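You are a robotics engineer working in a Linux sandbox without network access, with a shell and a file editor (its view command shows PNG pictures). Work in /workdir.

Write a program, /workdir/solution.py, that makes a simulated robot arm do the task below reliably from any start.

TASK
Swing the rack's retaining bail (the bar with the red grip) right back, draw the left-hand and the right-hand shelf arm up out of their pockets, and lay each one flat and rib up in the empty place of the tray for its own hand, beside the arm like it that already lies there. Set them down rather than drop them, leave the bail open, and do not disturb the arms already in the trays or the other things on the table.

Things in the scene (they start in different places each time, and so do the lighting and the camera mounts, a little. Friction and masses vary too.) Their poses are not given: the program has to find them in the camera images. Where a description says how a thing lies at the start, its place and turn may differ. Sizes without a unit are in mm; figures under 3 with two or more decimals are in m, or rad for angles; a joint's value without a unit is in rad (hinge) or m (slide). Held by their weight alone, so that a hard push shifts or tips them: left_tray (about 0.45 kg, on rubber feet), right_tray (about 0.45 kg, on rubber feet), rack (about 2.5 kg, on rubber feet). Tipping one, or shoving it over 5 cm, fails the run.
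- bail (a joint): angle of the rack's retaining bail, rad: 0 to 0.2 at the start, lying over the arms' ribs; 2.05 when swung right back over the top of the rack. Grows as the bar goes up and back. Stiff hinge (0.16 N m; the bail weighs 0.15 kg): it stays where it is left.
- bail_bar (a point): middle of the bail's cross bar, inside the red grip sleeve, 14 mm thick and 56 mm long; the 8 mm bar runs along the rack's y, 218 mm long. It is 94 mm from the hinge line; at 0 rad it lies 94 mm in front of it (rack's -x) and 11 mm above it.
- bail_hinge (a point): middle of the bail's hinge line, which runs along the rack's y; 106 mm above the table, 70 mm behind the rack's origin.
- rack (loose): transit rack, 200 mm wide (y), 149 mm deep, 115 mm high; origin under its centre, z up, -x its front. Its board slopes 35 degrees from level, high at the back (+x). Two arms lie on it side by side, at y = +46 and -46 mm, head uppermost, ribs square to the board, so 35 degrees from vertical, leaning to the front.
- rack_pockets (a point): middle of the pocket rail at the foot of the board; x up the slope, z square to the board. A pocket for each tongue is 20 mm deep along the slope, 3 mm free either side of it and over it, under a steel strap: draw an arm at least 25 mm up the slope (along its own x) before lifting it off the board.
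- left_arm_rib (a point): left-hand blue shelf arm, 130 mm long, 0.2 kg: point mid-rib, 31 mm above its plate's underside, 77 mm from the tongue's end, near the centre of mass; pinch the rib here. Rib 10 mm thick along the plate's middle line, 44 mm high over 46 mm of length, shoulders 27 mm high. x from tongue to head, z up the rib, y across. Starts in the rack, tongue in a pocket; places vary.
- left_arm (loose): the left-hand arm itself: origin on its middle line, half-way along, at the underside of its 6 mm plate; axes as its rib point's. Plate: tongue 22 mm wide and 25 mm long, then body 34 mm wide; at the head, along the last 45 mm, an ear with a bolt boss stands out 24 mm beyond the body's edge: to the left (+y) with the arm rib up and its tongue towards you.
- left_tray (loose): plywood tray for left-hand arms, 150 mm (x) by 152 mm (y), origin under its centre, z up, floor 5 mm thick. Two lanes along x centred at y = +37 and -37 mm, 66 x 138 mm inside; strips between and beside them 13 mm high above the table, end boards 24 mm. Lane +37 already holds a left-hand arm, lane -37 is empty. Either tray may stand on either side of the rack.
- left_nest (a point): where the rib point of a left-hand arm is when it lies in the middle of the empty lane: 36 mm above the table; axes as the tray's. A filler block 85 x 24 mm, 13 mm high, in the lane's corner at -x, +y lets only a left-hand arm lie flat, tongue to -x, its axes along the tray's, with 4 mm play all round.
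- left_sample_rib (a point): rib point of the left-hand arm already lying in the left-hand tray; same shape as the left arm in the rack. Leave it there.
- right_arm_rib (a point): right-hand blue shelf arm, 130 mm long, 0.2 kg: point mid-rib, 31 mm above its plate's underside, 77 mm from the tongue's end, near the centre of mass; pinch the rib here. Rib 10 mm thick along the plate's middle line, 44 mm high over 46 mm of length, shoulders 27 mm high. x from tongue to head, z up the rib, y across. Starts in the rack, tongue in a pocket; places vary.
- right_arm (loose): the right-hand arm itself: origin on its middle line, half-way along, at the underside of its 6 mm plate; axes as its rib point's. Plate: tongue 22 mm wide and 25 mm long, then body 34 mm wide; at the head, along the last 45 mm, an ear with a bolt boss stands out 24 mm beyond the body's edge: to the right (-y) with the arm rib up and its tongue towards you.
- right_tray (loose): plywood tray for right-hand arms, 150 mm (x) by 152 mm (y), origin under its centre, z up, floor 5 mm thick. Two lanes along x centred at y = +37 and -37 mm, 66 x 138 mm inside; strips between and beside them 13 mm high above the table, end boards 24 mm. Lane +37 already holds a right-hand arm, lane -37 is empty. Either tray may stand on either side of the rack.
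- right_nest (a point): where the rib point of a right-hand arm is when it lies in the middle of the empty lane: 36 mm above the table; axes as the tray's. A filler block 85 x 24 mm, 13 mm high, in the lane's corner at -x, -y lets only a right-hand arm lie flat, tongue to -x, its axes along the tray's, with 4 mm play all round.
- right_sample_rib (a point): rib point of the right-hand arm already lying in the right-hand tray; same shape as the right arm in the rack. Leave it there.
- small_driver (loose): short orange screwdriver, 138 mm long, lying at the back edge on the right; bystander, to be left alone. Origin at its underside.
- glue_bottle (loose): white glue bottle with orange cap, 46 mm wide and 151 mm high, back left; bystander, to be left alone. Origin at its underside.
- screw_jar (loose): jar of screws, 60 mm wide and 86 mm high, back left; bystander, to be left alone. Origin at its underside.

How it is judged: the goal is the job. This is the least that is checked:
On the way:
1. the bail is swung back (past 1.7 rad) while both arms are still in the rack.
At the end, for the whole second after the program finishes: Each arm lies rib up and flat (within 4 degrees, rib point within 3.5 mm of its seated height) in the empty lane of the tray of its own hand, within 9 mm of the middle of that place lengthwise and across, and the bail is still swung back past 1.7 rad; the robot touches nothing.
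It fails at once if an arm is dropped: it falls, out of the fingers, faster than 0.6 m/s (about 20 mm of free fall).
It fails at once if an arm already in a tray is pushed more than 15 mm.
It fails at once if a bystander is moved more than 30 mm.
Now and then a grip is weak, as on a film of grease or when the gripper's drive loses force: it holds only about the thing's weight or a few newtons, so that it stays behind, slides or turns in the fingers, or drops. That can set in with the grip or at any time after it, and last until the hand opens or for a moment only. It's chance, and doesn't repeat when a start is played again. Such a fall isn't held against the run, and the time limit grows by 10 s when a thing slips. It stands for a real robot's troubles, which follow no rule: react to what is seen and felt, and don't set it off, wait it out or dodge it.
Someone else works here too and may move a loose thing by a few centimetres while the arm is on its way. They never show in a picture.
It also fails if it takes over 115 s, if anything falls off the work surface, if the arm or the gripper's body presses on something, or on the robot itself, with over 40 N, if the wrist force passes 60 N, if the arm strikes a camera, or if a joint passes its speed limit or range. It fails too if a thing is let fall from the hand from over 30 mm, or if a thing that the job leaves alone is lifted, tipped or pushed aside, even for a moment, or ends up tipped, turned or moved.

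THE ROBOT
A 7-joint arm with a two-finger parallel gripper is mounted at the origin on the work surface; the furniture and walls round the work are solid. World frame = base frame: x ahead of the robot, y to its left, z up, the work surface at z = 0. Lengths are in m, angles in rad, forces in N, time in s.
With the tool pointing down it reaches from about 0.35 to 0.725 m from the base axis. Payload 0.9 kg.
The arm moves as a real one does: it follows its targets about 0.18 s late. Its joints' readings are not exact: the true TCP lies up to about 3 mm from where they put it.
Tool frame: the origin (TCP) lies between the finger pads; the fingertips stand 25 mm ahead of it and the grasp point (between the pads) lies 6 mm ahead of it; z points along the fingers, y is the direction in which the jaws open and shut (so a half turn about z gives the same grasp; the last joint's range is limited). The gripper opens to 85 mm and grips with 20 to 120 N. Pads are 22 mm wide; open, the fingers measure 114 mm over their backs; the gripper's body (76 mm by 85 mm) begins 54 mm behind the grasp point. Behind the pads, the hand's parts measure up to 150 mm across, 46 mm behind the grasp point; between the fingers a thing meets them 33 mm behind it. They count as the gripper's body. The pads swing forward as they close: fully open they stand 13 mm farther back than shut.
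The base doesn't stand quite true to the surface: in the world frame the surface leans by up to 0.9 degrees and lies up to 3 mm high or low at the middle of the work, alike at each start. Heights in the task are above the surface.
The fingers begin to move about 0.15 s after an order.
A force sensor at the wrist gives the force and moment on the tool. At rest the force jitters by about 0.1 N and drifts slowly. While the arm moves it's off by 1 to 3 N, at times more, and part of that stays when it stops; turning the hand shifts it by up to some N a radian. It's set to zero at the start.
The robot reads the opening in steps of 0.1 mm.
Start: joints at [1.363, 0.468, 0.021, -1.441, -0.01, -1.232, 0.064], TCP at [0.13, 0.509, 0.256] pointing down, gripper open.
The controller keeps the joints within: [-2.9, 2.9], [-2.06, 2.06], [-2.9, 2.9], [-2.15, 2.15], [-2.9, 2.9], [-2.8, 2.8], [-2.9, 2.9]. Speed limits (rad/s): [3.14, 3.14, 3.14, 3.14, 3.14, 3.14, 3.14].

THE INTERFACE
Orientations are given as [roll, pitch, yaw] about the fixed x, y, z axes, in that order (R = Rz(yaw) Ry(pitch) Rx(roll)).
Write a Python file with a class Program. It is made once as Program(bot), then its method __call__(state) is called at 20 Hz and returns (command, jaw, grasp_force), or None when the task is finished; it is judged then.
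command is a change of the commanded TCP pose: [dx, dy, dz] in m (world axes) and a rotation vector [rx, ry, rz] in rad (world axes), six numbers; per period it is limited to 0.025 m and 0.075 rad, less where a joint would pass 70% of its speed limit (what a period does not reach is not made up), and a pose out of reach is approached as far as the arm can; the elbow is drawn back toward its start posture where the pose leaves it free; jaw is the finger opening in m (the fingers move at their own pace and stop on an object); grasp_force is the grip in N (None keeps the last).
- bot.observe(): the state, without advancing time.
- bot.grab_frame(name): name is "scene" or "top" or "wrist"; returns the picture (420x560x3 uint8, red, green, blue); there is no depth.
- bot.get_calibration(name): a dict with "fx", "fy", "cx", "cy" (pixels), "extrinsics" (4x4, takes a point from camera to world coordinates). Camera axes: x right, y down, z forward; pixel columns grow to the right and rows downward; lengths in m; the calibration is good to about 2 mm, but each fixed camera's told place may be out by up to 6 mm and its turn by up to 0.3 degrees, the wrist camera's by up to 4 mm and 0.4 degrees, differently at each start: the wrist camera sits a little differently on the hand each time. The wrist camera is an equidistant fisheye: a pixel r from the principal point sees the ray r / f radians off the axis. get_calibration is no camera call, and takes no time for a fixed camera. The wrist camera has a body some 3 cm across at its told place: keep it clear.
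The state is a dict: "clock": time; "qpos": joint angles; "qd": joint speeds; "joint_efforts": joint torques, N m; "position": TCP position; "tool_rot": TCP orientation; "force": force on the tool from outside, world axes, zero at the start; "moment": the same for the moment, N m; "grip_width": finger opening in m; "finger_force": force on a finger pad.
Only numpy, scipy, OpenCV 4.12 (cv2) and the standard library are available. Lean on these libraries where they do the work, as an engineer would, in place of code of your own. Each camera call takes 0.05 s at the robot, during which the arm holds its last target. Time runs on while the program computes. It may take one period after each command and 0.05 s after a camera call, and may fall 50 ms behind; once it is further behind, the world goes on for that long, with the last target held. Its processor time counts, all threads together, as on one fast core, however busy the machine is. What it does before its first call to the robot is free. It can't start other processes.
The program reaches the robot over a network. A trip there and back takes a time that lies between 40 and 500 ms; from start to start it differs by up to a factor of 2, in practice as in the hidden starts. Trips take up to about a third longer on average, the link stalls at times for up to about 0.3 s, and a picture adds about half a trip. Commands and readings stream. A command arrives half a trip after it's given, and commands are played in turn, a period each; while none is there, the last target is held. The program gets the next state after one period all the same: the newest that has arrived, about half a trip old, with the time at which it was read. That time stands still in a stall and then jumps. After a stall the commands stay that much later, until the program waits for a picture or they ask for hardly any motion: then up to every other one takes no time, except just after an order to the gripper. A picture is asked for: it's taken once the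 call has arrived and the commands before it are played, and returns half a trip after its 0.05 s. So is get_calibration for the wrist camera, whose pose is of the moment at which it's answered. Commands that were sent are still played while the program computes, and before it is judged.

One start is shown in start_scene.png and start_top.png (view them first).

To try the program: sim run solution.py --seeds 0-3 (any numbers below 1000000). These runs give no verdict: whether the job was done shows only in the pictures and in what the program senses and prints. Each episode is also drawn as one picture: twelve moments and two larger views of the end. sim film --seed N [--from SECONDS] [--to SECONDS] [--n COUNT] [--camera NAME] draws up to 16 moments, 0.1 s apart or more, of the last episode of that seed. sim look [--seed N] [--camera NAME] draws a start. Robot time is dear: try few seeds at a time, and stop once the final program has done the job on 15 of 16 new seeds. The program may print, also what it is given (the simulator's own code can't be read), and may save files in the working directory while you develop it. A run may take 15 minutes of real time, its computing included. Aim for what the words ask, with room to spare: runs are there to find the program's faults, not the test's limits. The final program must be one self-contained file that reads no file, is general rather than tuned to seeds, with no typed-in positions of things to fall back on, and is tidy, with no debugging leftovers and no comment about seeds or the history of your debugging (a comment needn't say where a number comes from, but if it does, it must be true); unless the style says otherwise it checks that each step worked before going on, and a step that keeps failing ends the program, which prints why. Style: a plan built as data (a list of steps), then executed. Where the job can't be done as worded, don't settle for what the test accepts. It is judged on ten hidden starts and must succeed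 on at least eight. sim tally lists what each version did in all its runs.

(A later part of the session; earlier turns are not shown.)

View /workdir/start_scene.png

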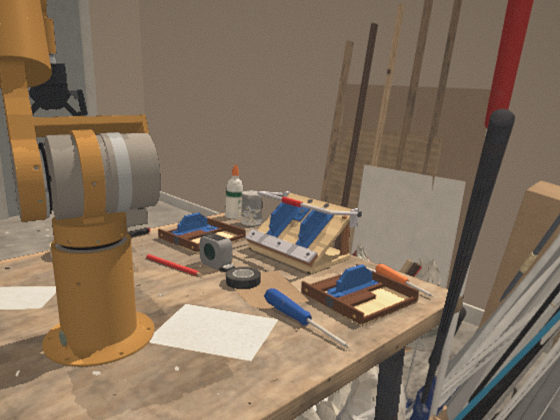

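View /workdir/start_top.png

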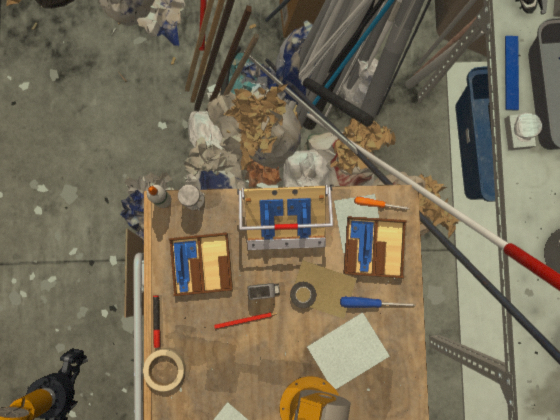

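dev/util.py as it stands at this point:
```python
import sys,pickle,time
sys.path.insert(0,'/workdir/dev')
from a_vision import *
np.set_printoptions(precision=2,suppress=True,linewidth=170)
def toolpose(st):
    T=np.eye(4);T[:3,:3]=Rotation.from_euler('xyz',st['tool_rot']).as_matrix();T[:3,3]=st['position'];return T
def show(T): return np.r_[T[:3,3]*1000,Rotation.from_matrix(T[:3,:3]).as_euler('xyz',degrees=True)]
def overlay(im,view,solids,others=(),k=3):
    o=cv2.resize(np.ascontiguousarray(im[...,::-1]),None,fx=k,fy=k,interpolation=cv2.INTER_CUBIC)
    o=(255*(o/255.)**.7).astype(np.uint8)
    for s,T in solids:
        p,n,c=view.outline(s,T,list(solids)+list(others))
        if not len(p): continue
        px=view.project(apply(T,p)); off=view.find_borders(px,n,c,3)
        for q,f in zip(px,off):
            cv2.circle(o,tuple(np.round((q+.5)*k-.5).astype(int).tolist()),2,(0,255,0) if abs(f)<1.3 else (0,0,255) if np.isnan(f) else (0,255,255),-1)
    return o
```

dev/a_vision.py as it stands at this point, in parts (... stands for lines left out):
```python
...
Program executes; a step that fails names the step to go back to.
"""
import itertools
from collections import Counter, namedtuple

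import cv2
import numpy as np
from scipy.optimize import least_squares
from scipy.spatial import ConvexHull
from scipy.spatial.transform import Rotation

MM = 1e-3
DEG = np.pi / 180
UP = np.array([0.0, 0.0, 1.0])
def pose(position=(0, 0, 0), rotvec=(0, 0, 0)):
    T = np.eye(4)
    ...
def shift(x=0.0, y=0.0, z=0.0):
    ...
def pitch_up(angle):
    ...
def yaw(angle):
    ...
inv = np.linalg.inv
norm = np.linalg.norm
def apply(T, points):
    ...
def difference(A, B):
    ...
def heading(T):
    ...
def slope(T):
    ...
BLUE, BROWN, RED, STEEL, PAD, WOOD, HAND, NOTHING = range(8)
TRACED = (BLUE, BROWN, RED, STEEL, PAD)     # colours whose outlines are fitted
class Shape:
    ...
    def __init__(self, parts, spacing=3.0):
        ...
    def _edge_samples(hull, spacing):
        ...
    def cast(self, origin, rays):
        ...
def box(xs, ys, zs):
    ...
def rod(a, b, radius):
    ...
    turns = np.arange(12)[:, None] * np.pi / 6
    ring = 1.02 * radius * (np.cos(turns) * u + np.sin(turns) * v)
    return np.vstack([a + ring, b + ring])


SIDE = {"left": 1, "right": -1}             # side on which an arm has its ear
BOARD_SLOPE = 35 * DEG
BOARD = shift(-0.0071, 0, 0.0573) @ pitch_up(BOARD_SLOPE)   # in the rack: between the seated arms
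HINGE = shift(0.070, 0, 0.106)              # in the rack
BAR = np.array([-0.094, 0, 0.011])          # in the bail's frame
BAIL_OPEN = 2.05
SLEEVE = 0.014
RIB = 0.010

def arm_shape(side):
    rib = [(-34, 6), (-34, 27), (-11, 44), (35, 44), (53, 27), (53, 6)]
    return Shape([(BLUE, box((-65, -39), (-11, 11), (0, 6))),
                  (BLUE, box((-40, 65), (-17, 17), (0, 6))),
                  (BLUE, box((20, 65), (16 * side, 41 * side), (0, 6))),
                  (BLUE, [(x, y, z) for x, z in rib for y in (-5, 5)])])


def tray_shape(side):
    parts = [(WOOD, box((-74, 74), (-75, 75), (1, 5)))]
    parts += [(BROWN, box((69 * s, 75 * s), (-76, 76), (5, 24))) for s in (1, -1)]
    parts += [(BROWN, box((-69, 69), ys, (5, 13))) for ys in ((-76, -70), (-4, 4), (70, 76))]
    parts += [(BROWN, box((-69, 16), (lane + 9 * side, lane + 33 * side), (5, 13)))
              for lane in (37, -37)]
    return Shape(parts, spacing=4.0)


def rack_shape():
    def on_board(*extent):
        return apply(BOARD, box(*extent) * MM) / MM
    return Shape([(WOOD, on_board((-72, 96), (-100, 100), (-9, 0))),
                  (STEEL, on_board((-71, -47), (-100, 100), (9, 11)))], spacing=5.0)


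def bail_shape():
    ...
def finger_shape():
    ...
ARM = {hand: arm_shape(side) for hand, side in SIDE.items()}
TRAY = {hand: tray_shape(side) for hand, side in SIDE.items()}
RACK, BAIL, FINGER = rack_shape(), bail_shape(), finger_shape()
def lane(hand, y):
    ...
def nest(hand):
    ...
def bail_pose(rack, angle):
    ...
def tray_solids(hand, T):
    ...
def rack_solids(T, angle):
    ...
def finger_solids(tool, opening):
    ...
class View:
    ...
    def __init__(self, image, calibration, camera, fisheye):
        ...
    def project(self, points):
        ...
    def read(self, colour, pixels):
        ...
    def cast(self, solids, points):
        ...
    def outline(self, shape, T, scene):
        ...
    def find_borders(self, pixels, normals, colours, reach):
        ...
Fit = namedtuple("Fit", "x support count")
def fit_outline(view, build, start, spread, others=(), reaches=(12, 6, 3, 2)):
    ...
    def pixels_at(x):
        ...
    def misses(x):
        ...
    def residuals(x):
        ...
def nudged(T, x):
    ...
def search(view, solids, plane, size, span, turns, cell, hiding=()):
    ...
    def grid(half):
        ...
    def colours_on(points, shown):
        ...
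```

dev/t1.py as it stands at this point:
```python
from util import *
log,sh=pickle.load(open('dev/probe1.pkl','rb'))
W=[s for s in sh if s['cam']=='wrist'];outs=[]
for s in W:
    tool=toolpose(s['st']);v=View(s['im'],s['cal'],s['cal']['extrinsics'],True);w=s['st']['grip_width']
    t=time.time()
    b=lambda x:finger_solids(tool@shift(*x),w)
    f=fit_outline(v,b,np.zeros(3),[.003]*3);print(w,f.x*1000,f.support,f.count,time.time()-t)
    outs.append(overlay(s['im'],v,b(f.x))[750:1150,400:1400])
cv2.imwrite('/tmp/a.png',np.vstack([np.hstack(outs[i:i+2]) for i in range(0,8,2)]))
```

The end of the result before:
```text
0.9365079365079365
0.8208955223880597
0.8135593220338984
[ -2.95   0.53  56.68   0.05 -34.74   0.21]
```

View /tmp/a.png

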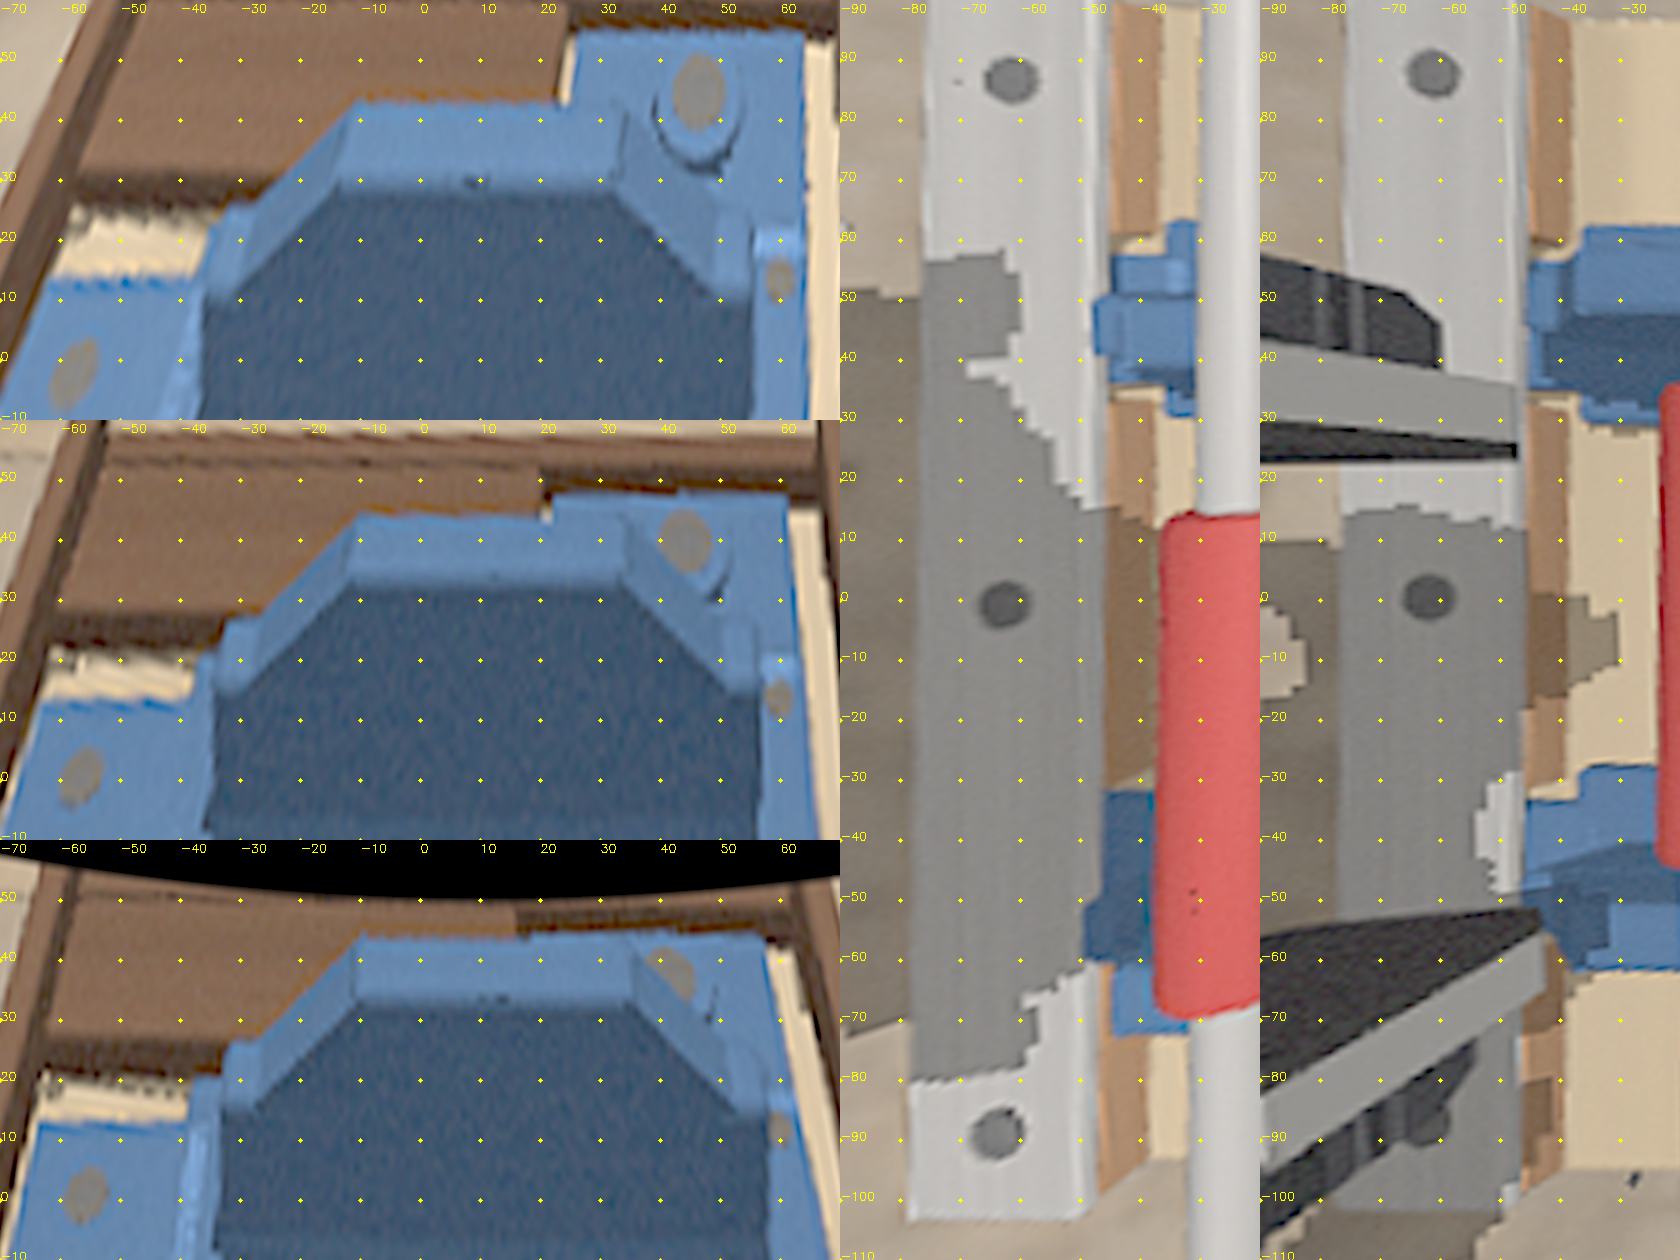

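```bash
cd /workdir && python3 - <<'E'
s=open('dev/a_vision.py').read()
s=s.replace("shift(-0.0071, 0, 0.0573)","shift(-0.0035, 0, 0.0573)")
s=s.replace("rib = [(-34, 6), (-34, 27), (-11, 44), (35, 44), (53, 27), (53, 6)]","rib = [(-28, 27), (-11, 44), (35, 44), (52, 27), (12, 6)]")
s=s.replace("""                  (BLUE, [(x, y, z) for x, z in rib""","""                  (BLUE, box((-33, 57), (-5, 5), (5, 27))),
                  (BLUE, [(x, y, z) for x, z in rib""")
s=s.replace("box((-69, 16), (lane + 9 * side,","box((-69, 15.5), (lane + 9.5 * side,")
s=s.replace("on_board((-71, -47), (-100, 100), (9, 11))","on_board((-76, -46), (-100, 100), (9, 12.5))")
s=s.replace("from scipy.optimize","from scipy.ndimage import uniform_filter1d\nfrom scipy.optimize")
open('dev/a_vision.py','w').write(s)
E
cat > dev/b_control.py <<'E'


class Failed(Exception):
    """A step did not work; `resume` names the step to go back to, if not its usual one."""

    def __init__(self, why, resume=None):
        super().__init__(why)
        self.resume = resume


# ---------------------------------------------------------------- where things are

ON_TABLE = [0.006, 0.006, 0.004, 0.015, 0.015, 0.06]    # pose spread of a thing standing on it
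NUDGE_SPAN = 0.06                                       # how far someone may have moved a thing
NUDGE_TURNS = np.arange(-18, 19, 3) * DEG
RIB_POINT = shift(0.012, 0, 0.031)


def level(T):
    """The frame at T's origin with T's heading and z straight up."""
    return pose(T[:3, 3]) @ yaw(heading(T))


class World:
    """The believed poses of the rack, the trays and the two arms, kept up from pictures."""

    def __init__(self):
        self.rack, self.bail = None, 0.1
        self.trays, self.arms = {}, {}
        self.seats = {}                     # arms still untouched in the rack: pose in it

    def solids(self, without):
        named = {"rack": rack_solids(self.rack, self.bail)}
        for hand in SIDE:
            named[hand] = [(ARM[hand], self.arms[hand])]
            named[hand + " tray"] = tray_solids(hand, self.trays[hand])
        return [s for name, group in named.items() if name not in without for s in group]

    def set_rack(self, T):
        self.rack = T
        self.arms.update({hand: T @ seat for hand, seat in self.seats.items()})

    def loaded_rack(self, T, angle, seats):
        return rack_solids(T, angle) + [(ARM[hand], T @ seat) for hand, seat in seats.items()]

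    def survey(self, view):
        """Find everything roughly, anywhere in front of the robot."""
        middle = shift(0.45)

        def find(name, solids, height, least):
            score, motion = search(view, solids, middle @ shift(z=height), 0.115, 0.45,
                                   np.arange(-40, 41, 4) * DEG, 0.003)
            if score < least:
                raise Failed(f"no {name} in the top picture (match {score:.2f})")
            return score, motion @ middle

        for hand in SIDE:
            self.trays[hand] = find(hand + " tray", tray_solids(hand, middle), 0.013, 0.6)[1]
        if norm(difference(*self.trays.values())[0]) < 0.14:
            raise Failed("cannot tell the two trays apart")
        layouts = [{hand: BOARD @ shift(y=y * SIDE[hand]) for hand in SIDE} for y in (-0.046, 0.046)]
        found = [find("rack", self.loaded_rack(middle, self.bail, seats), 0.085, 0.0)
                 for seats in layouts]
        best = int(found[1][0] > found[0][0])
        if found[best][0] < 0.6:
            raise Failed("no rack in the top picture")
        self.seats = layouts[best]
        self.set_rack(found[best][1])

    def see_rack(self, view, fingers):
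        """Measure the loaded rack and the angle of its bail."""
        _, motion = search(view, self.loaded_rack(self.rack, self.bail, self.seats),
                           self.rack @ shift(z=0.075), 0.1, NUDGE_SPAN, NUDGE_TURNS, 0.002, fingers)
        rack = motion @ self.rack
        angles = np.arange(0, BAIL_OPEN + 0.1, 0.05)
        sleeve = BAR + box((-0.004, 0, 0.004), (-0.02, 0, 0.02), (0,))
        pixels = np.array([view.project(apply(bail_pose(rack, a), sleeve)) for a in angles])
        red = np.nan_to_num(view.read(RED, pixels)).mean(1)
        if red.max() < 0.3:
            raise Failed("the bail's red grip is not in sight")
        angle = np.median(angles[red > 0.9 * red.max()])
        fit = fit_outline(view, lambda x: self.loaded_rack(nudged(rack, x), angle + x[6], self.seats),
                          np.zeros(7), ON_TABLE + [0.2], fingers, (16, 10, 6, 3, 2))
        if fit.support < 0.45:
            raise Failed(f"the rack does not match the picture (support {fit.support:.2f})")
        self.set_rack(nudged(rack, fit.x))
        self.bail = angle + fit.x[6]

    def see_tray(self, view, hand, hiding):
        tray = self.trays[hand]
        _, motion = search(view, tray_solids(hand, tray), tray @ shift(z=0.012), 0.09,
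                           NUDGE_SPAN, NUDGE_TURNS, 0.002, hiding)
        tray = motion @ tray
        fit = fit_outline(view, lambda x: [(TRAY[hand], nudged(tray, x))], np.zeros(6), ON_TABLE,
                          hiding + tray_solids(hand, tray)[1:])
        if fit.support < 0.55 or fit.count < 50:
            raise Failed(f"the {hand} tray does not match the picture (support {fit.support:.2f})")
        self.trays[hand] = nudged(tray, fit.x)

    def best_arm(self, view, hand, guesses, spread, others):
        """Fit an arm from each guess in turn until one fits well; returns (fit, pose)."""
        best = Fit(None, 0.0, 0), None
        for guess in guesses:
            at_rib = guess @ RIB_POINT
            fit = fit_outline(view, lambda x: [(ARM[hand], nudged(at_rib, x) @ inv(RIB_POINT))],
                              np.zeros(6), spread, others, (16, 8, 4, 2))
            if fit.count >= 30 and fit.support > best[0].support:
                best = fit, nudged(at_rib, fit.x) @ inv(RIB_POINT)
            if best[0].support > 0.85:
                break
        return best

    def see_arm(self, view, hand, fingers):
        """Measure an arm that lies near its believed pose: it may have slid, or its stand moved."""
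        arm, seated = self.arms[hand], hand in self.seats
        planes = [level(arm)] if seated else [arm, level(arm)]
        guesses = (search(view, [(ARM[hand], arm)], plane @ shift(z=0.006), 0.075, NUDGE_SPAN,
                          NUDGE_TURNS, 0.002, fingers)[1] @ arm for plane in planes)
        tilt = 0.02 if seated else 0.08
        fit, arm = self.best_arm(view, hand, guesses, [0.006, 0.006, 0.006, tilt, tilt, 0.06],
                                 fingers + self.solids([hand, "rack"]) + [(RACK, self.rack)] * seated)
        if fit.support < 0.6:
            raise Failed(f"the {hand} arm is not where expected (support {fit.support:.2f})",
                         "search for arm")
        self.arms[hand] = arm
        if seated:
            self.set_rack(level(arm @ inv(self.seats[hand])))
            self.arms[hand] = arm

    def see_held_arm(self, view, hand, expected, fingers):
        """Measure an arm between the pads, where it can only slide or turn in their plane."""
        slips = [(0, 0, 0)] + list(itertools.product((0, -0.015, -0.03), (0, -0.012),
                                                     (0, -0.25, 0.25, -0.5)))[1:]
        guesses = (expected @ RIB_POINT @ shift(x, 0, z) @ pitch_up(turn) @ inv(RIB_POINT)
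                   for x, z, turn in slips)
        fit, arm = self.best_arm(view, hand, guesses, [0.006, 0.001, 0.004, 0.01, 0.06, 0.015],
                                 fingers)
        if fit.support < 0.5:
            raise Failed(f"the held arm does not match the picture (support {fit.support:.2f})")
        self.arms[hand] = arm


# ---------------------------------------------------------------- the robot

PERIOD = 0.05
HAND_DOWN = pose(rotvec=(np.pi, 0, 0))      # tool x ahead (the camera's side), fingers down
GRASP_POINT = shift(z=0.006)
SHOULDER = np.array([0, 0, 0.255])
WRIST = np.array([0, 0, -0.277])            # in the tool frame
WRIST_RANGE = (0.395, 0.76)                 # from the shoulder, within the elbow's limits


def reachable(tool):
    """The nearest pose that the elbow allows, got by leaning the hand about its jaw axis."""
    for lean in sorted(np.arange(-30, 31) * DEG, key=abs):
        T = tool @ GRASP_POINT @ pitch_up(lean) @ inv(GRASP_POINT)
        if WRIST_RANGE[0] < norm(apply(T, WRIST) - SHOULDER) < WRIST_RANGE[1]:
            return T
    raise Failed("the place is out of reach")


class Robot:
    """Motion, gripper and camera primitives; the generators yield one command per period."""

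    def __init__(self, bot):
        self.bot, self.state = bot, bot.observe()
        self.target, self.jaw, self.squeeze = self.tool, 0.085, 20
        self.lens = bot.get_calibration("wrist")
        self.mount = inv(self.tool) @ self.lens["extrinsics"]
        self.mount_errors = []

    @property
    def tool(self):
        return pose(self.state["position"], Rotation.from_euler("xyz", self.state["tool_rot"]).as_rotvec())

    @property
    def width(self):
        return self.state["grip_width"]

    @property
    def force(self):
        return np.array(self.state["force"])

    @property
    def still(self):
        return np.abs(self.state["qd"]).max() < 0.015

    def go(self, T):
        command = np.concatenate(difference(self.target, T))
        self.target = T
        yield command, self.jaw, self.squeeze

    def hold(self, seconds, watch=lambda: None):
        for _ in range(round(seconds / PERIOD)):
            if watch():
                return True
            yield from self.go(self.target)
        return False

    def move(self, waypoints, speed=0.3, turn_rate=1.1, watch=lambda: None):
        """Pass smoothly through the waypoints; stop early, returning True, if watch() says so."""
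        start = self.target
        knots = np.array([np.concatenate(difference(start, T)) for T in [start, *waypoints]])
        legs = np.diff(knots, axis=0)
        times = np.cumsum([0, *np.maximum(norm(legs[:, :3], axis=1) / speed,
                                          norm(legs[:, 3:], axis=1) / turn_rate) + 1e-6])
        clock = np.arange(-3, times[-1] / PERIOD + 5) * PERIOD
        path = np.column_stack([np.interp(clock, times, column) for column in knots.T])
        for width in (5, 5):
            path = uniform_filter1d(path, width, axis=0, mode="nearest")
        for row in path:
            if watch():
                return True
            T = pose(rotvec=row[3:]) @ start
            T[:3, 3] = start[:3, 3] + row[:3]
            yield from self.go(T)
        return False

    def settle(self, watch=lambda: None):
        """Wait until the readings, which come late, show the arm at rest on its target."""
        def arrived():
            return self.still and norm(self.tool[:3, 3] - self.target[:3, 3]) < 0.0015
        yield from self.hold(0.3, watch)
        yield from self.hold(1.2, lambda: watch() or arrived())

    def pushed(self, limit):
        """A watch that tells when the force has changed by more than `limit` from now."""
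        rest = self.force
        return lambda: norm(self.force - rest) > limit

    def close(self, squeeze, thickness):
        self.jaw, self.squeeze = 0.0, squeeze
        yield from self.hold(2.0, lambda: self.width < thickness + 0.002)
        yield from self.hold(0.25)
        if abs(self.width - thickness) > 0.003:
            raise Failed(f"the fingers closed to {self.width / MM:.1f} mm, not {thickness / MM:.0f}")

    def open(self, width):
        self.jaw = width
        if not (yield from self.hold(2.0, lambda: self.width > width - 0.004)):
            raise Failed("the fingers do not open")

    def look_from_top(self):
        lens = self.bot.get_calibration("top")
        return View(self.bot.grab_frame("top"), lens, lens["extrinsics"], fisheye=False)

    def look(self):
        """A wrist picture taken at rest, and the fingers as they stand in it."""
        yield from self.hold(0.3)
        for _ in range(3):
            image = self.bot.grab_frame("wrist")
            self.state = self.bot.observe()
            if self.still:
                break
            yield from self.settle()
        self.target = tool = self.tool
        view = View(image, self.lens, tool @ self.mount, fisheye=True)
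        # The pads, seen while they are apart, show how the camera really sits on the hand.
        if self.width > 0.03:
            fit = fit_outline(view, lambda x: finger_solids(tool @ shift(*x), self.width),
                              np.zeros(3), [0.003] * 3)
            if fit.support > 0.7:
                self.mount_errors.append(fit.x)
        if self.mount_errors:
            view.camera = tool @ shift(*-np.median(self.mount_errors, axis=0)) @ self.mount
        return view, finger_solids(tool, self.width)


# ---------------------------------------------------------------- the job

OPENING = 0.040         # jaws when coming on to the sleeve or a rib
STAND_OFF = 0.065       # above a grip, for the last look
TRAVEL_HEIGHT = 0.17    # of the empty hand: clear of the arms in the rack
BUMP = 15.0             # N; more than this means the hand or its load has met something
PINCH_END = 0.9         # bail angle from which one pad can push it the rest of the way
CAGE_PLAY = 0.003       # between the pads and the sleeve while it is pushed
RIB_GRIP = shift(0.012, 0, 0.035)   # just over the rib point, so the fingertips clear the tray
DRAW = 0.032


def raised(T, height):
    return shift(z=height) @ T


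def at_height(T, height):
    return raised(T, height - T[2, 3])


class Program:
    def __init__(self, bot):
        self.robot, self.world = Robot(bot), World()
        self.held = None                    # pose of the gripped arm in the tool frame
        self.commands = self.execute(PLAN)

    def __call__(self, state):
        self.robot.state = state
        return next(self.commands, None)

    def execute(self, plan):
        places = {(step.name, step.hand): i for i, step in enumerate(plan)}
        failures, index = Counter(), 0
        while index < len(plan):
            step = plan[index]
            try:
                yield from step.action(self, *filter(None, [step.hand]))
                index = next((i for i in range(index + 1, len(plan)) if not plan[i].spare), len(plan))
            except Failed as failure:
                label = " ".join(filter(None, [step.name, step.hand]))
                print(f"{self.robot.state['clock']:.1f} s, {label}: {failure}")
                failures[step] += 1
                if failures[step] >= ATTEMPTS:
                    print(f"Stopping: '{label}' failed {ATTEMPTS} times.")
                    return
                index = places[failure.resume or step.retry, step.hand]
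        print("Done: the bail is open and both arms were seen seated in their trays.")

    # ---- shared moves

    def travel(self, goal):
        """Take the empty hand to a pose: up, across and down."""
        here = self.robot.target
        if norm((goal - here)[:2, 3]) < 0.06:
            route = [goal]
        else:
            height = max(here[2, 3], goal[2, 3], TRAVEL_HEIGHT)
            route = [at_height(here, height), at_height(goal, height), goal]
        yield from self.robot.move(route)

    def home_in(self, station, measure):
        """Go to station() and measure from there, again while that moves the station."""
        for _ in range(3):
            before = station()
            yield from self.travel(before)
            measure(*(yield from self.robot.look()))
            if norm(difference(before, station())[0]) < 0.018:
                return
        raise Failed("the measurements do not settle")

    def let_go(self):
        """Open the fingers and, if they stand round something, rise clear of it."""
        gripping = self.robot.jaw < 0.03
        yield from self.robot.open(OPENING)
        if gripping:
            self.held = None
            yield from self.robot.move([raised(self.robot.target, STAND_OFF)], 0.15)

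    def reach_in(self, route):
        start, bumped = self.robot.target, self.robot.pushed(BUMP)
        yield from self.robot.move(route, 0.07, watch=bumped)
        yield from self.robot.settle(bumped)
        if bumped():
            yield from self.robot.move([start], 0.15)
            raise Failed("the fingers met something on the way in")

    # ---- the bail

    def survey(self):
        yield from self.robot.hold(PERIOD)
        self.world.survey(self.robot.look_from_top())

    def bar_grip(self, angle):
        """Fingers straight down astride the sleeve, with the jaws across it."""
        rack = self.world.rack
        return pose(apply(bail_pose(rack, angle), BAR)) @ yaw(heading(rack) + np.pi / 2) @ HAND_DOWN

    def find_bail(self):
        yield from self.let_go()
        yield from self.home_in(
            lambda: raised(self.bar_grip(self.world.bail), STAND_OFF) @ shift(-0.02),
            self.world.see_rack)

    def grip_bail(self):
        grip = self.bar_grip(self.world.bail)
        yield from self.reach_in([raised(grip, 0.045), grip])
        yield from self.robot.close(20, SLEEVE)

    def swing_bail(self):
        """Lift the bar in a pinch, then push it over loosely so that nothing strains the rack."""
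        robot, jammed = self.robot, self.robot.pushed(2 * BUMP)
        start = self.world.bail

        def watch():
            if robot.width < 0.6 * SLEEVE:
                raise Failed("the sleeve slipped out of the fingers")
            if jammed():
                raise Failed("the bail resists")

        if start < PINCH_END:
            arc = [self.bar_grip(a) for a in np.linspace(start, PINCH_END, 10)]
            yield from robot.move(arc, 0.07, watch=watch)
        robot.jaw = SLEEVE + CAGE_PLAY
        ahead = pose(self.world.rack[:3, 0] * CAGE_PLAY / 2)
        arc = [ahead @ self.bar_grip(a) for a in np.linspace(max(start, PINCH_END), BAIL_OPEN - 0.02, 14)]
        yield from robot.move(arc[:-1], 0.09, watch=watch)
        yield from robot.move(arc[-1:], 0.03, watch=watch)
        self.world.bail = BAIL_OPEN

    def check_bail(self):
        yield from self.robot.hold(0.2)
        yield from self.let_go()
        self.world.see_rack(*(yield from self.robot.look()))
        if self.world.bail < BAIL_OPEN - 0.12:
            raise Failed(f"the bail stands at only {self.world.bail:.2f} rad")

    # ---- the arms

    def rib_grip(self, hand):
        """Pinch the rib with the hand leaning half as much as the arm, which the elbow allows
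        both in the rack and, leaning the other way, in the tray."""
        arm = self.world.arms[hand]
        return reachable(arm @ RIB_GRIP @ pitch_up(-slope(arm) / 2) @ HAND_DOWN @ inv(GRASP_POINT))

    def search_for_arm(self, hand):
        raise Failed("lost")
        yield

    def find_arm(self, hand):
        yield from self.let_go()
        yield from self.home_in(
            lambda: reachable(raised(self.rib_grip(hand), STAND_OFF) @ shift(-0.015)),
            lambda view, fingers: self.world.see_arm(view, hand, fingers))

    def grip_arm(self, hand):
        grip = self.rib_grip(hand)
        yield from self.reach_in([raised(grip, 0.048), grip])
        self.world.seats.pop(hand, None)
        yield from self.robot.close(40, RIB)
        self.held = inv(grip) @ self.world.arms[hand]

    def carrying(self, hand, limit=BUMP):
        """A watch for moves with an arm in the hand; it tells when the arm meets something."""
        pushed = self.robot.pushed(limit)

        def watch():
            if self.robot.width < 0.6 * RIB:
                raise Failed("the arm slipped out of the fingers", "search for arm")
            self.world.arms[hand] = self.robot.tool @ self.held
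            return pushed()
        return watch

    def carry(self, hand, poses, speed, limit=BUMP):
        """Move the gripped arm through the poses; on meeting something, go back and fail."""
        start = self.robot.target
        route = [reachable(T @ inv(self.held)) for T in poses]
        if (yield from self.robot.move(route, speed, 0.8, self.carrying(hand, limit))):
            yield from self.robot.move([self.robot.tool], speed)
            raise Failed("the arm met something")

    def look_at_load(self, hand):
        """Measure how the arm sits in the fingers; returns the view and what hides the table."""
        view, fingers = yield from self.robot.look()
        self.carrying(hand)()
        self.world.see_held_arm(view, hand, self.robot.tool @ self.held, fingers)
        self.held = inv(self.robot.tool) @ self.world.arms[hand]
        return view, fingers + [(ARM[hand], self.world.arms[hand])]

    def draw_arm(self, hand):
        """Draw the tongue out of its pocket, or just raise an arm that lies elsewhere."""
        arm, gripped = self.world.arms[hand], self.held
        x, y, z = (inv(self.world.rack @ BOARD) @ arm)[:3, 3]
        pocketed = abs(slope(arm) - BOARD_SLOPE) < 8 * DEG and x < 0.045
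        goal = arm @ shift(DRAW, 0, 0.001) if pocketed else raised(arm, 0.008)
        yield from self.carry(hand, [goal], 0.05, 2 * BUMP)
        yield from self.look_at_load(hand)
        slid, turned = map(norm, difference(gripped @ RIB_POINT, self.held @ RIB_POINT))
        if slid > 0.004 or turned > 6 * DEG:
            raise Failed(f"the arm slid {slid / MM:.0f} mm and turned {turned / DEG:.0f} degrees")

    def over_nest(self, hand, height):
        return self.world.trays[hand] @ nest(hand) @ shift(z=height)

    def carry_arm(self, hand):
        world = self.world
        arm, goal = world.arms[hand], self.over_nest(hand, 0.062)
        (x, y, _), goal_y = apply(inv(world.rack), arm[:3, 3]), apply(inv(world.rack), goal[:3, 3])[1]
        crossing = any(min(y, goal_y) < seat[1, 3] < max(y, goal_y) for seat in world.seats.values())
        height = 0.135 if crossing else 0.112
        route = [arm @ shift(z=0.028),
                 world.rack @ shift(-0.03, y, height),
                 world.rack @ shift(-0.03, np.sign(goal_y) * 0.15, height),
                 at_height(goal, max(0.085, goal[2, 3])), goal]
        yield from self.carry(hand, route, 0.22)

    def align_arm(self, hand):
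        """Bring the arm down over its place, measuring arm and tray in the same pictures."""
        for height in (0.026, 0.012):
            for _ in range(3):
                view, hiding = yield from self.look_at_load(hand)
                self.world.see_tray(view, hand, hiding)
                arm = self.world.arms[hand]
                above = self.over_nest(hand, max((inv(self.over_nest(hand, 0)) @ arm)[2, 3], height))
                off = norm(apply(above, ARM[hand].corners) - apply(arm, ARM[hand].corners), axis=1).max()
                if off < (0.02 if height > 0.02 else 0.003):
                    break
                yield from self.carry(hand, [above], 0.1)
            else:
                raise Failed("the arm will not stay over its place")
            if height > 0.02:
                yield from self.carry(hand, [above, self.over_nest(hand, height)], 0.1)
            else:
                yield from self.carry(hand, [self.over_nest(hand, 0.022), self.over_nest(hand, 0.002)], 0.04)

    def set_arm_down(self, hand):
        """Creep down until the tray takes the arm's weight."""
        yield from self.robot.settle()
        robot, lost = self.robot, self.carrying(hand)
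        rest = robot.force[2]

        def touched():
            return lost() or robot.force[2] - rest > 1.5

        if not (yield from robot.move([raised(robot.target, -0.006)], 0.003, watch=touched)):
            if not (yield from robot.hold(0.7, touched)):
                raise Failed("the arm does not touch the tray")

    def check_arm(self, hand):
        yield from self.let_go()
        view, fingers = yield from self.robot.look()
        self.world.see_tray(view, hand, fingers + [(ARM[hand], self.world.arms[hand])])
        self.world.see_arm(view, hand, fingers)
        off, turn = difference(RIB_POINT, inv(self.over_nest(hand, 0)) @ self.world.arms[hand] @ RIB_POINT)
        if abs(off[:2]).max() > 0.006 or abs(off[2]) > 0.003 or norm(turn[:2]) > 3 * DEG:
            raise Failed(f"the arm is not seated: off by {np.round(off / MM)} mm, "
                         f"tilted {norm(turn[:2]) / DEG:.0f} degrees")


# `retry` is the step to go back to on failure; a `spare` step is only ever gone back to.
Step = namedtuple("Step", "name action retry hand spare", defaults=(None, False))
ATTEMPTS = 4
PLAN = [
    Step("survey", Program.survey, retry="survey"),
    Step("find bail", Program.find_bail, retry="find bail"),
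    Step("grip bail", Program.grip_bail, retry="find bail"),
    Step("swing bail", Program.swing_bail, retry="find bail"),
    Step("check bail", Program.check_bail, retry="find bail"),
] + [step for hand in SIDE for step in (
    Step("search for arm", Program.search_for_arm, "search for arm", hand, spare=True),
    Step("find arm", Program.find_arm, "find arm", hand),
    Step("grip arm", Program.grip_arm, "find arm", hand),
    Step("draw arm", Program.draw_arm, "find arm", hand),
    Step("carry arm", Program.carry_arm, "carry arm", hand),
    Step("align arm", Program.align_arm, "align arm", hand),
    Step("set arm down", Program.set_arm_down, "align arm", hand),
    Step("check arm", Program.check_arm, "find arm", hand),
)]
E
cat > dev/z_debug.py <<'E'


# ======== development wrapper
import pickle, copy, time, os
np.set_printoptions(precision=1, suppress=True, linewidth=170)
_P, _fit, _V = Program, fit_outline, View
REC = dict(states=[], shots=[], steps=[])
def _show(T): return np.r_[T[:3,3]*1000,Rotation.from_matrix(T[:3,:3]).as_euler('xyz',degrees=True)]
class View(_V):
    def __init__(s, image, cal, cam, fisheye):
        super().__init__(image, cal, cam, fisheye)
        REC['shots'].append(dict(im=image, cal=cal, cam=cam, fisheye=fisheye, st=PR.robot.state, world=copy.deepcopy(PR.world.__dict__), held=PR.held, fits=[], step=REC['steps'][-1][1]))
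def fit_outline(view, build, *a, **k):
    f = _fit(view, build, *a, **k)
    names = {id(v): n for n, v in dict(RACK=RACK, BAIL=BAIL, FINGER=FINGER, AL=ARM['left'], AR=ARM['right'], TL=TRAY['left'], TR=TRAY['right']).items()}
    REC['shots'][-1]['fits'].append(([(names[id(s)], T) for s, T in build(f.x)], tuple(f), view.camera))
    REC['shots'][-1]['cam2'] = view.camera
    return f
def _wrap(step):
    def act(self, *a):
        REC['steps'].append((self.robot.state['clock'], step.name + ' ' + (step.hand or '')))
        yield from step.action(self, *a)
    return step._replace(action=act)
PLAN = [_wrap(s) for s in PLAN]
class Program(_P):
    def __init__(s, bot):
        global PR
        PR = s
        super().__init__(bot); s.path = f'/workdir/dev/rec/{time.time():.0f}.pkl'; print(s.path); s.n = 0
    def __call__(s, st):
        try: c = super().__call__(st)
        except Exception:
            s.dump(); raise
        REC['states'].append((st, s.robot.target, s.robot.jaw))
        s.n += 1
        if c is None: s.dump()
        elif len(REC['shots']) != getattr(s, 'k', 0) or s.n % 20 == 0: s.k = len(REC['shots']); s.part()
        return c
    def part(s):
        d = getattr(s, 'done', dict(states=0, shots=0, steps=0))
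        with open(s.path, 'ab') as f: pickle.dump({k: v[d[k]:] for k, v in REC.items()}, f)
        s.done = {k: len(v) for k, v in REC.items()}
    def dump(s): s.part()
E
cat > dev/mk.sh <<'E'
cd /workdir; cat dev/a_vision.py dev/b_control.py > solution.py; cat solution.py dev/z_debug.py $1 > dev/dbg.py
E
cat > dev/rep.py <<'E'
from util import *
import glob
SH=dict(RACK=RACK, BAIL=BAIL, FINGER=FINGER, AL=ARM['left'], AR=ARM['right'], TL=TRAY['left'], TR=TRAY['right'])
def load(p):
    if not p.endswith('pkl'): p=sorted(glob.glob('/workdir/dev/rec/*.pkl'))[int(p)]
    R=dict(states=[],shots=[],steps=[])
    with open(p,'rb') as f:
        while True:
            try: d=pickle.load(f)
            except EOFError: return R
            for k in R: R[k]+=d[k]
def sheet(R,idx,path='/tmp/a.png',k=1):
    outs=[]
    for i in idx:
        s=R['shots'][i];v=View(s['im'],s['cal'],s.get('cam2',s['cam']),s['fisheye']);last={}
        for so,f,_ in s['fits']:
            if so[0][0]!='FINGER' and f[1]>last.get(so[0][0],(0,0))[0]: last[so[0][0]]=(f[1],so)
        so=[(SH[n],T) for _,g in last.values() for n,T in g]
        o=overlay(s['im'],v,so,finger_solids(toolpose(s['st']),s['st']['grip_width']) if s['fisheye'] else [],2)
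        o=cv2.resize(o,None,fx=k/2,fy=k/2,interpolation=cv2.INTER_AREA);cv2.putText(o,f"{i} {s['step']} {s['st']['clock']:.1f}",(5,18),0,.6,(255,255,0),2);outs.append(o)
    n=4 if k<1 else 3 if k==1 else 2
    outs+=[outs[0]*0]*(-len(outs)%n)
    cv2.imwrite(path,np.vstack([np.hstack(outs[i:i+n]) for i in range(0,len(outs),n)]))
def report(R):
    np.set_printoptions(precision=1)
    t=np.array([s[0]['clock'] for s in R['states']]);F=np.array([s[0]['force'] for s in R['states']]);q=np.array([s[0]['qpos'] for s in R['states']])
    ts=[a for a,_ in R['steps']]+[999]
    for j,(a,n) in enumerate(R['steps']):
        m=(t>=a)&(t<=ts[j+1])
        print(f'{a:6.1f} {n:22s} F',np.linalg.norm(F[m],axis=1).max().round(1) if m.any() else '', 'q4',q[m,3].min().round(2) if m.any() else '')
        for i,s in enumerate(R['shots']):
            if a<s['st']['clock']<=ts[j+1]:
                for so,f,_ in s['fits'][:6]: print(f'         {i:2d} {so[0][0]:6s} {f[1]:.2f} {f[2]:3d}',f[0]*1000 if so[0][0]=='FINGER' else show(so[0][1]), f'{-np.arctan2((inv(so[0][1])@so[1][1])[2,0],(inv(so[0][1])@so[1][1])[0,0]):.3f}' if so[0][0]=='RACK' else ('inhand %s'%show(HD@inv(toolpose(s['st']))@so[0][1]) if so[0][0][0]=='A' and s['st']['grip_width']<.02 else ''))
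HD=pose(rotvec=(np.pi,0,0))
if __name__=='__main__':
    R=load(sys.argv[1]);report(R);sheet(R,range(1,len(R['shots'])),k=.85)
E
mkdir -p dev/rec; sh dev/mk.sh; sim run dev/dbg.py --seeds 0; python3 dev/rep.py -1
```

View /tmp/a.png

```text
seed 0: ran (53.75 s, 1.39 s of it while the program computed)
  peaks (forces smoothed over 0.04 s; joint_speed as a share of its limit): {'wrist_N': 14.4, 'joint_speed': 0.43}
  printed:
    /workdir/dev/rec/1799215418.pkl
    Done: the bail is open and both arms were seen seated in their trays.
seed 0 drawn, picture: /workdir/pics/film_3_0.png
1 run
   0.2 survey                 F 0.1 q4 -1.44
   0.2 find bail              F 3.2 q4 -1.75
          1 FINGER 0.92  90 [-2.3  1.8 -1.5] 
          1 RACK   0.88 316 [472.7 111.9   1.1  -0.4  -0.5  -2.2] 0.217
   5.2 grip bail              F 3.3 q4 -1.78
   8.6 swing bail             F 14.0 q4 -1.79
  12.2 check bail             F 2.6 q4 -1.28
          2 FINGER 0.91  90 [-2.3  1.7 -2.1] 
          2 RACK   0.87 358 [471.  112.    2.7  -1.   -0.2  -2.3] 2.043
  14.6 find arm left          F 3.9 q4 -1.99
          3 FINGER 0.92  91 [-2.6  1.8 -1.7] 
          3 AL     0.95  93 [465.6  68.5  57.9  -0.8 -35.4  -2.1] 
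  17.7 grip arm left          F 11.9 q4 -2.05
  20.6 draw arm left          F 10.4 q4 -2.05
          4 AL     1.00  78 [489.3  66.5  74.4  -0.6 -36.8  -1.7] inhand [  1.6  -0.1 -42.4   0.4 -20.7   0.3]
  22.4 carry arm left         F 7.4 q4 -1.97
  25.1 align arm left         F 4.3 q4 -1.44
          5 AL     0.95  74 [410.4 283.1  69.5   0.1  -0.3   4.1] inhand [  1.6  -0.2 -43.    0.3 -20.5   0.2]
          5 TL     0.98 165 [402.  331.6  -2.3  -0.5  -0.    3.5] 
          6 AL     1.00  78 [405.4 282.6  29.3  -0.6  -0.3   3.4] inhand [  1.7  -0.2 -42.5   0.2 -20.8   0.2]
          6 TL     0.95 164 [402.9 330.7  -2.4  -0.1  -0.2   3.2] 
  29.1 set arm down left      F 3.6 q4 -1.45
  31.0 check arm left         F 8.6 q4 -1.45
          7 FINGER 0.92  91 [-2.4  1.8 -2.3] 
          7 TL     0.96 264 [402.5 331.2  -1.   -0.5  -0.    3.4] 
          7 AL     0.97  78 [407.8 281.7   2.9   1.1   0.5   2.9] 
  33.3 find arm right         F 3.1 q4 -1.93
          8 FINGER 0.93  92 [-2.7  1.8 -1.9] 
          8 AR     0.98 117 [468.9 160.3  56.6  -0.1 -35.6  -2. ] 
  35.6 grip arm right         F 7.0 q4 -2.02
  39.6 draw arm right         F 13.5 q4 -2.01
          9 AR     1.00  78 [493.8 157.   73.8  -0.5 -37.   -1.8] inhand [  1.6  -0.3 -41.7   0.1 -19.6   0. ]
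  41.4 carry arm right        F 5.7 q4 -1.92
  44.5 align arm right        F 5.6 q4 -1.67
         10 AR     1.00  78 [ 394.2 -179.4   69.8    0.2   -0.1   -7.8] inhand [  1.5  -0.3 -41.4  -0.  -19.4   0.2]
         10 TR     0.93 188 [ 394.8 -156.6    2.2   -0.5   -0.2   -8.4] 
         11 AR     1.00  78 [ 391.  -181.1   33.4   -0.6    0.    -8.5] inhand [  1.4  -0.4 -41.4  -0.1 -19.2   0.2]
         11 TR     0.87 138 [ 395.1 -156.8    1.5   -0.8   -0.6   -8.3] 
  48.1 set arm down right     F 3.8 q4 -1.68
  49.9 check arm right        F 9.0 q4 -1.68
         12 FINGER 0.91  89 [-2.6  1.9 -1. ] 
         12 TR     0.97 254 [ 395.  -156.7    3.4   -0.8   -0.2   -8.4] 
         12 AR     1.00  65 [ 393.4 -181.     8.5    0.6   -0.4   -8.5]
```

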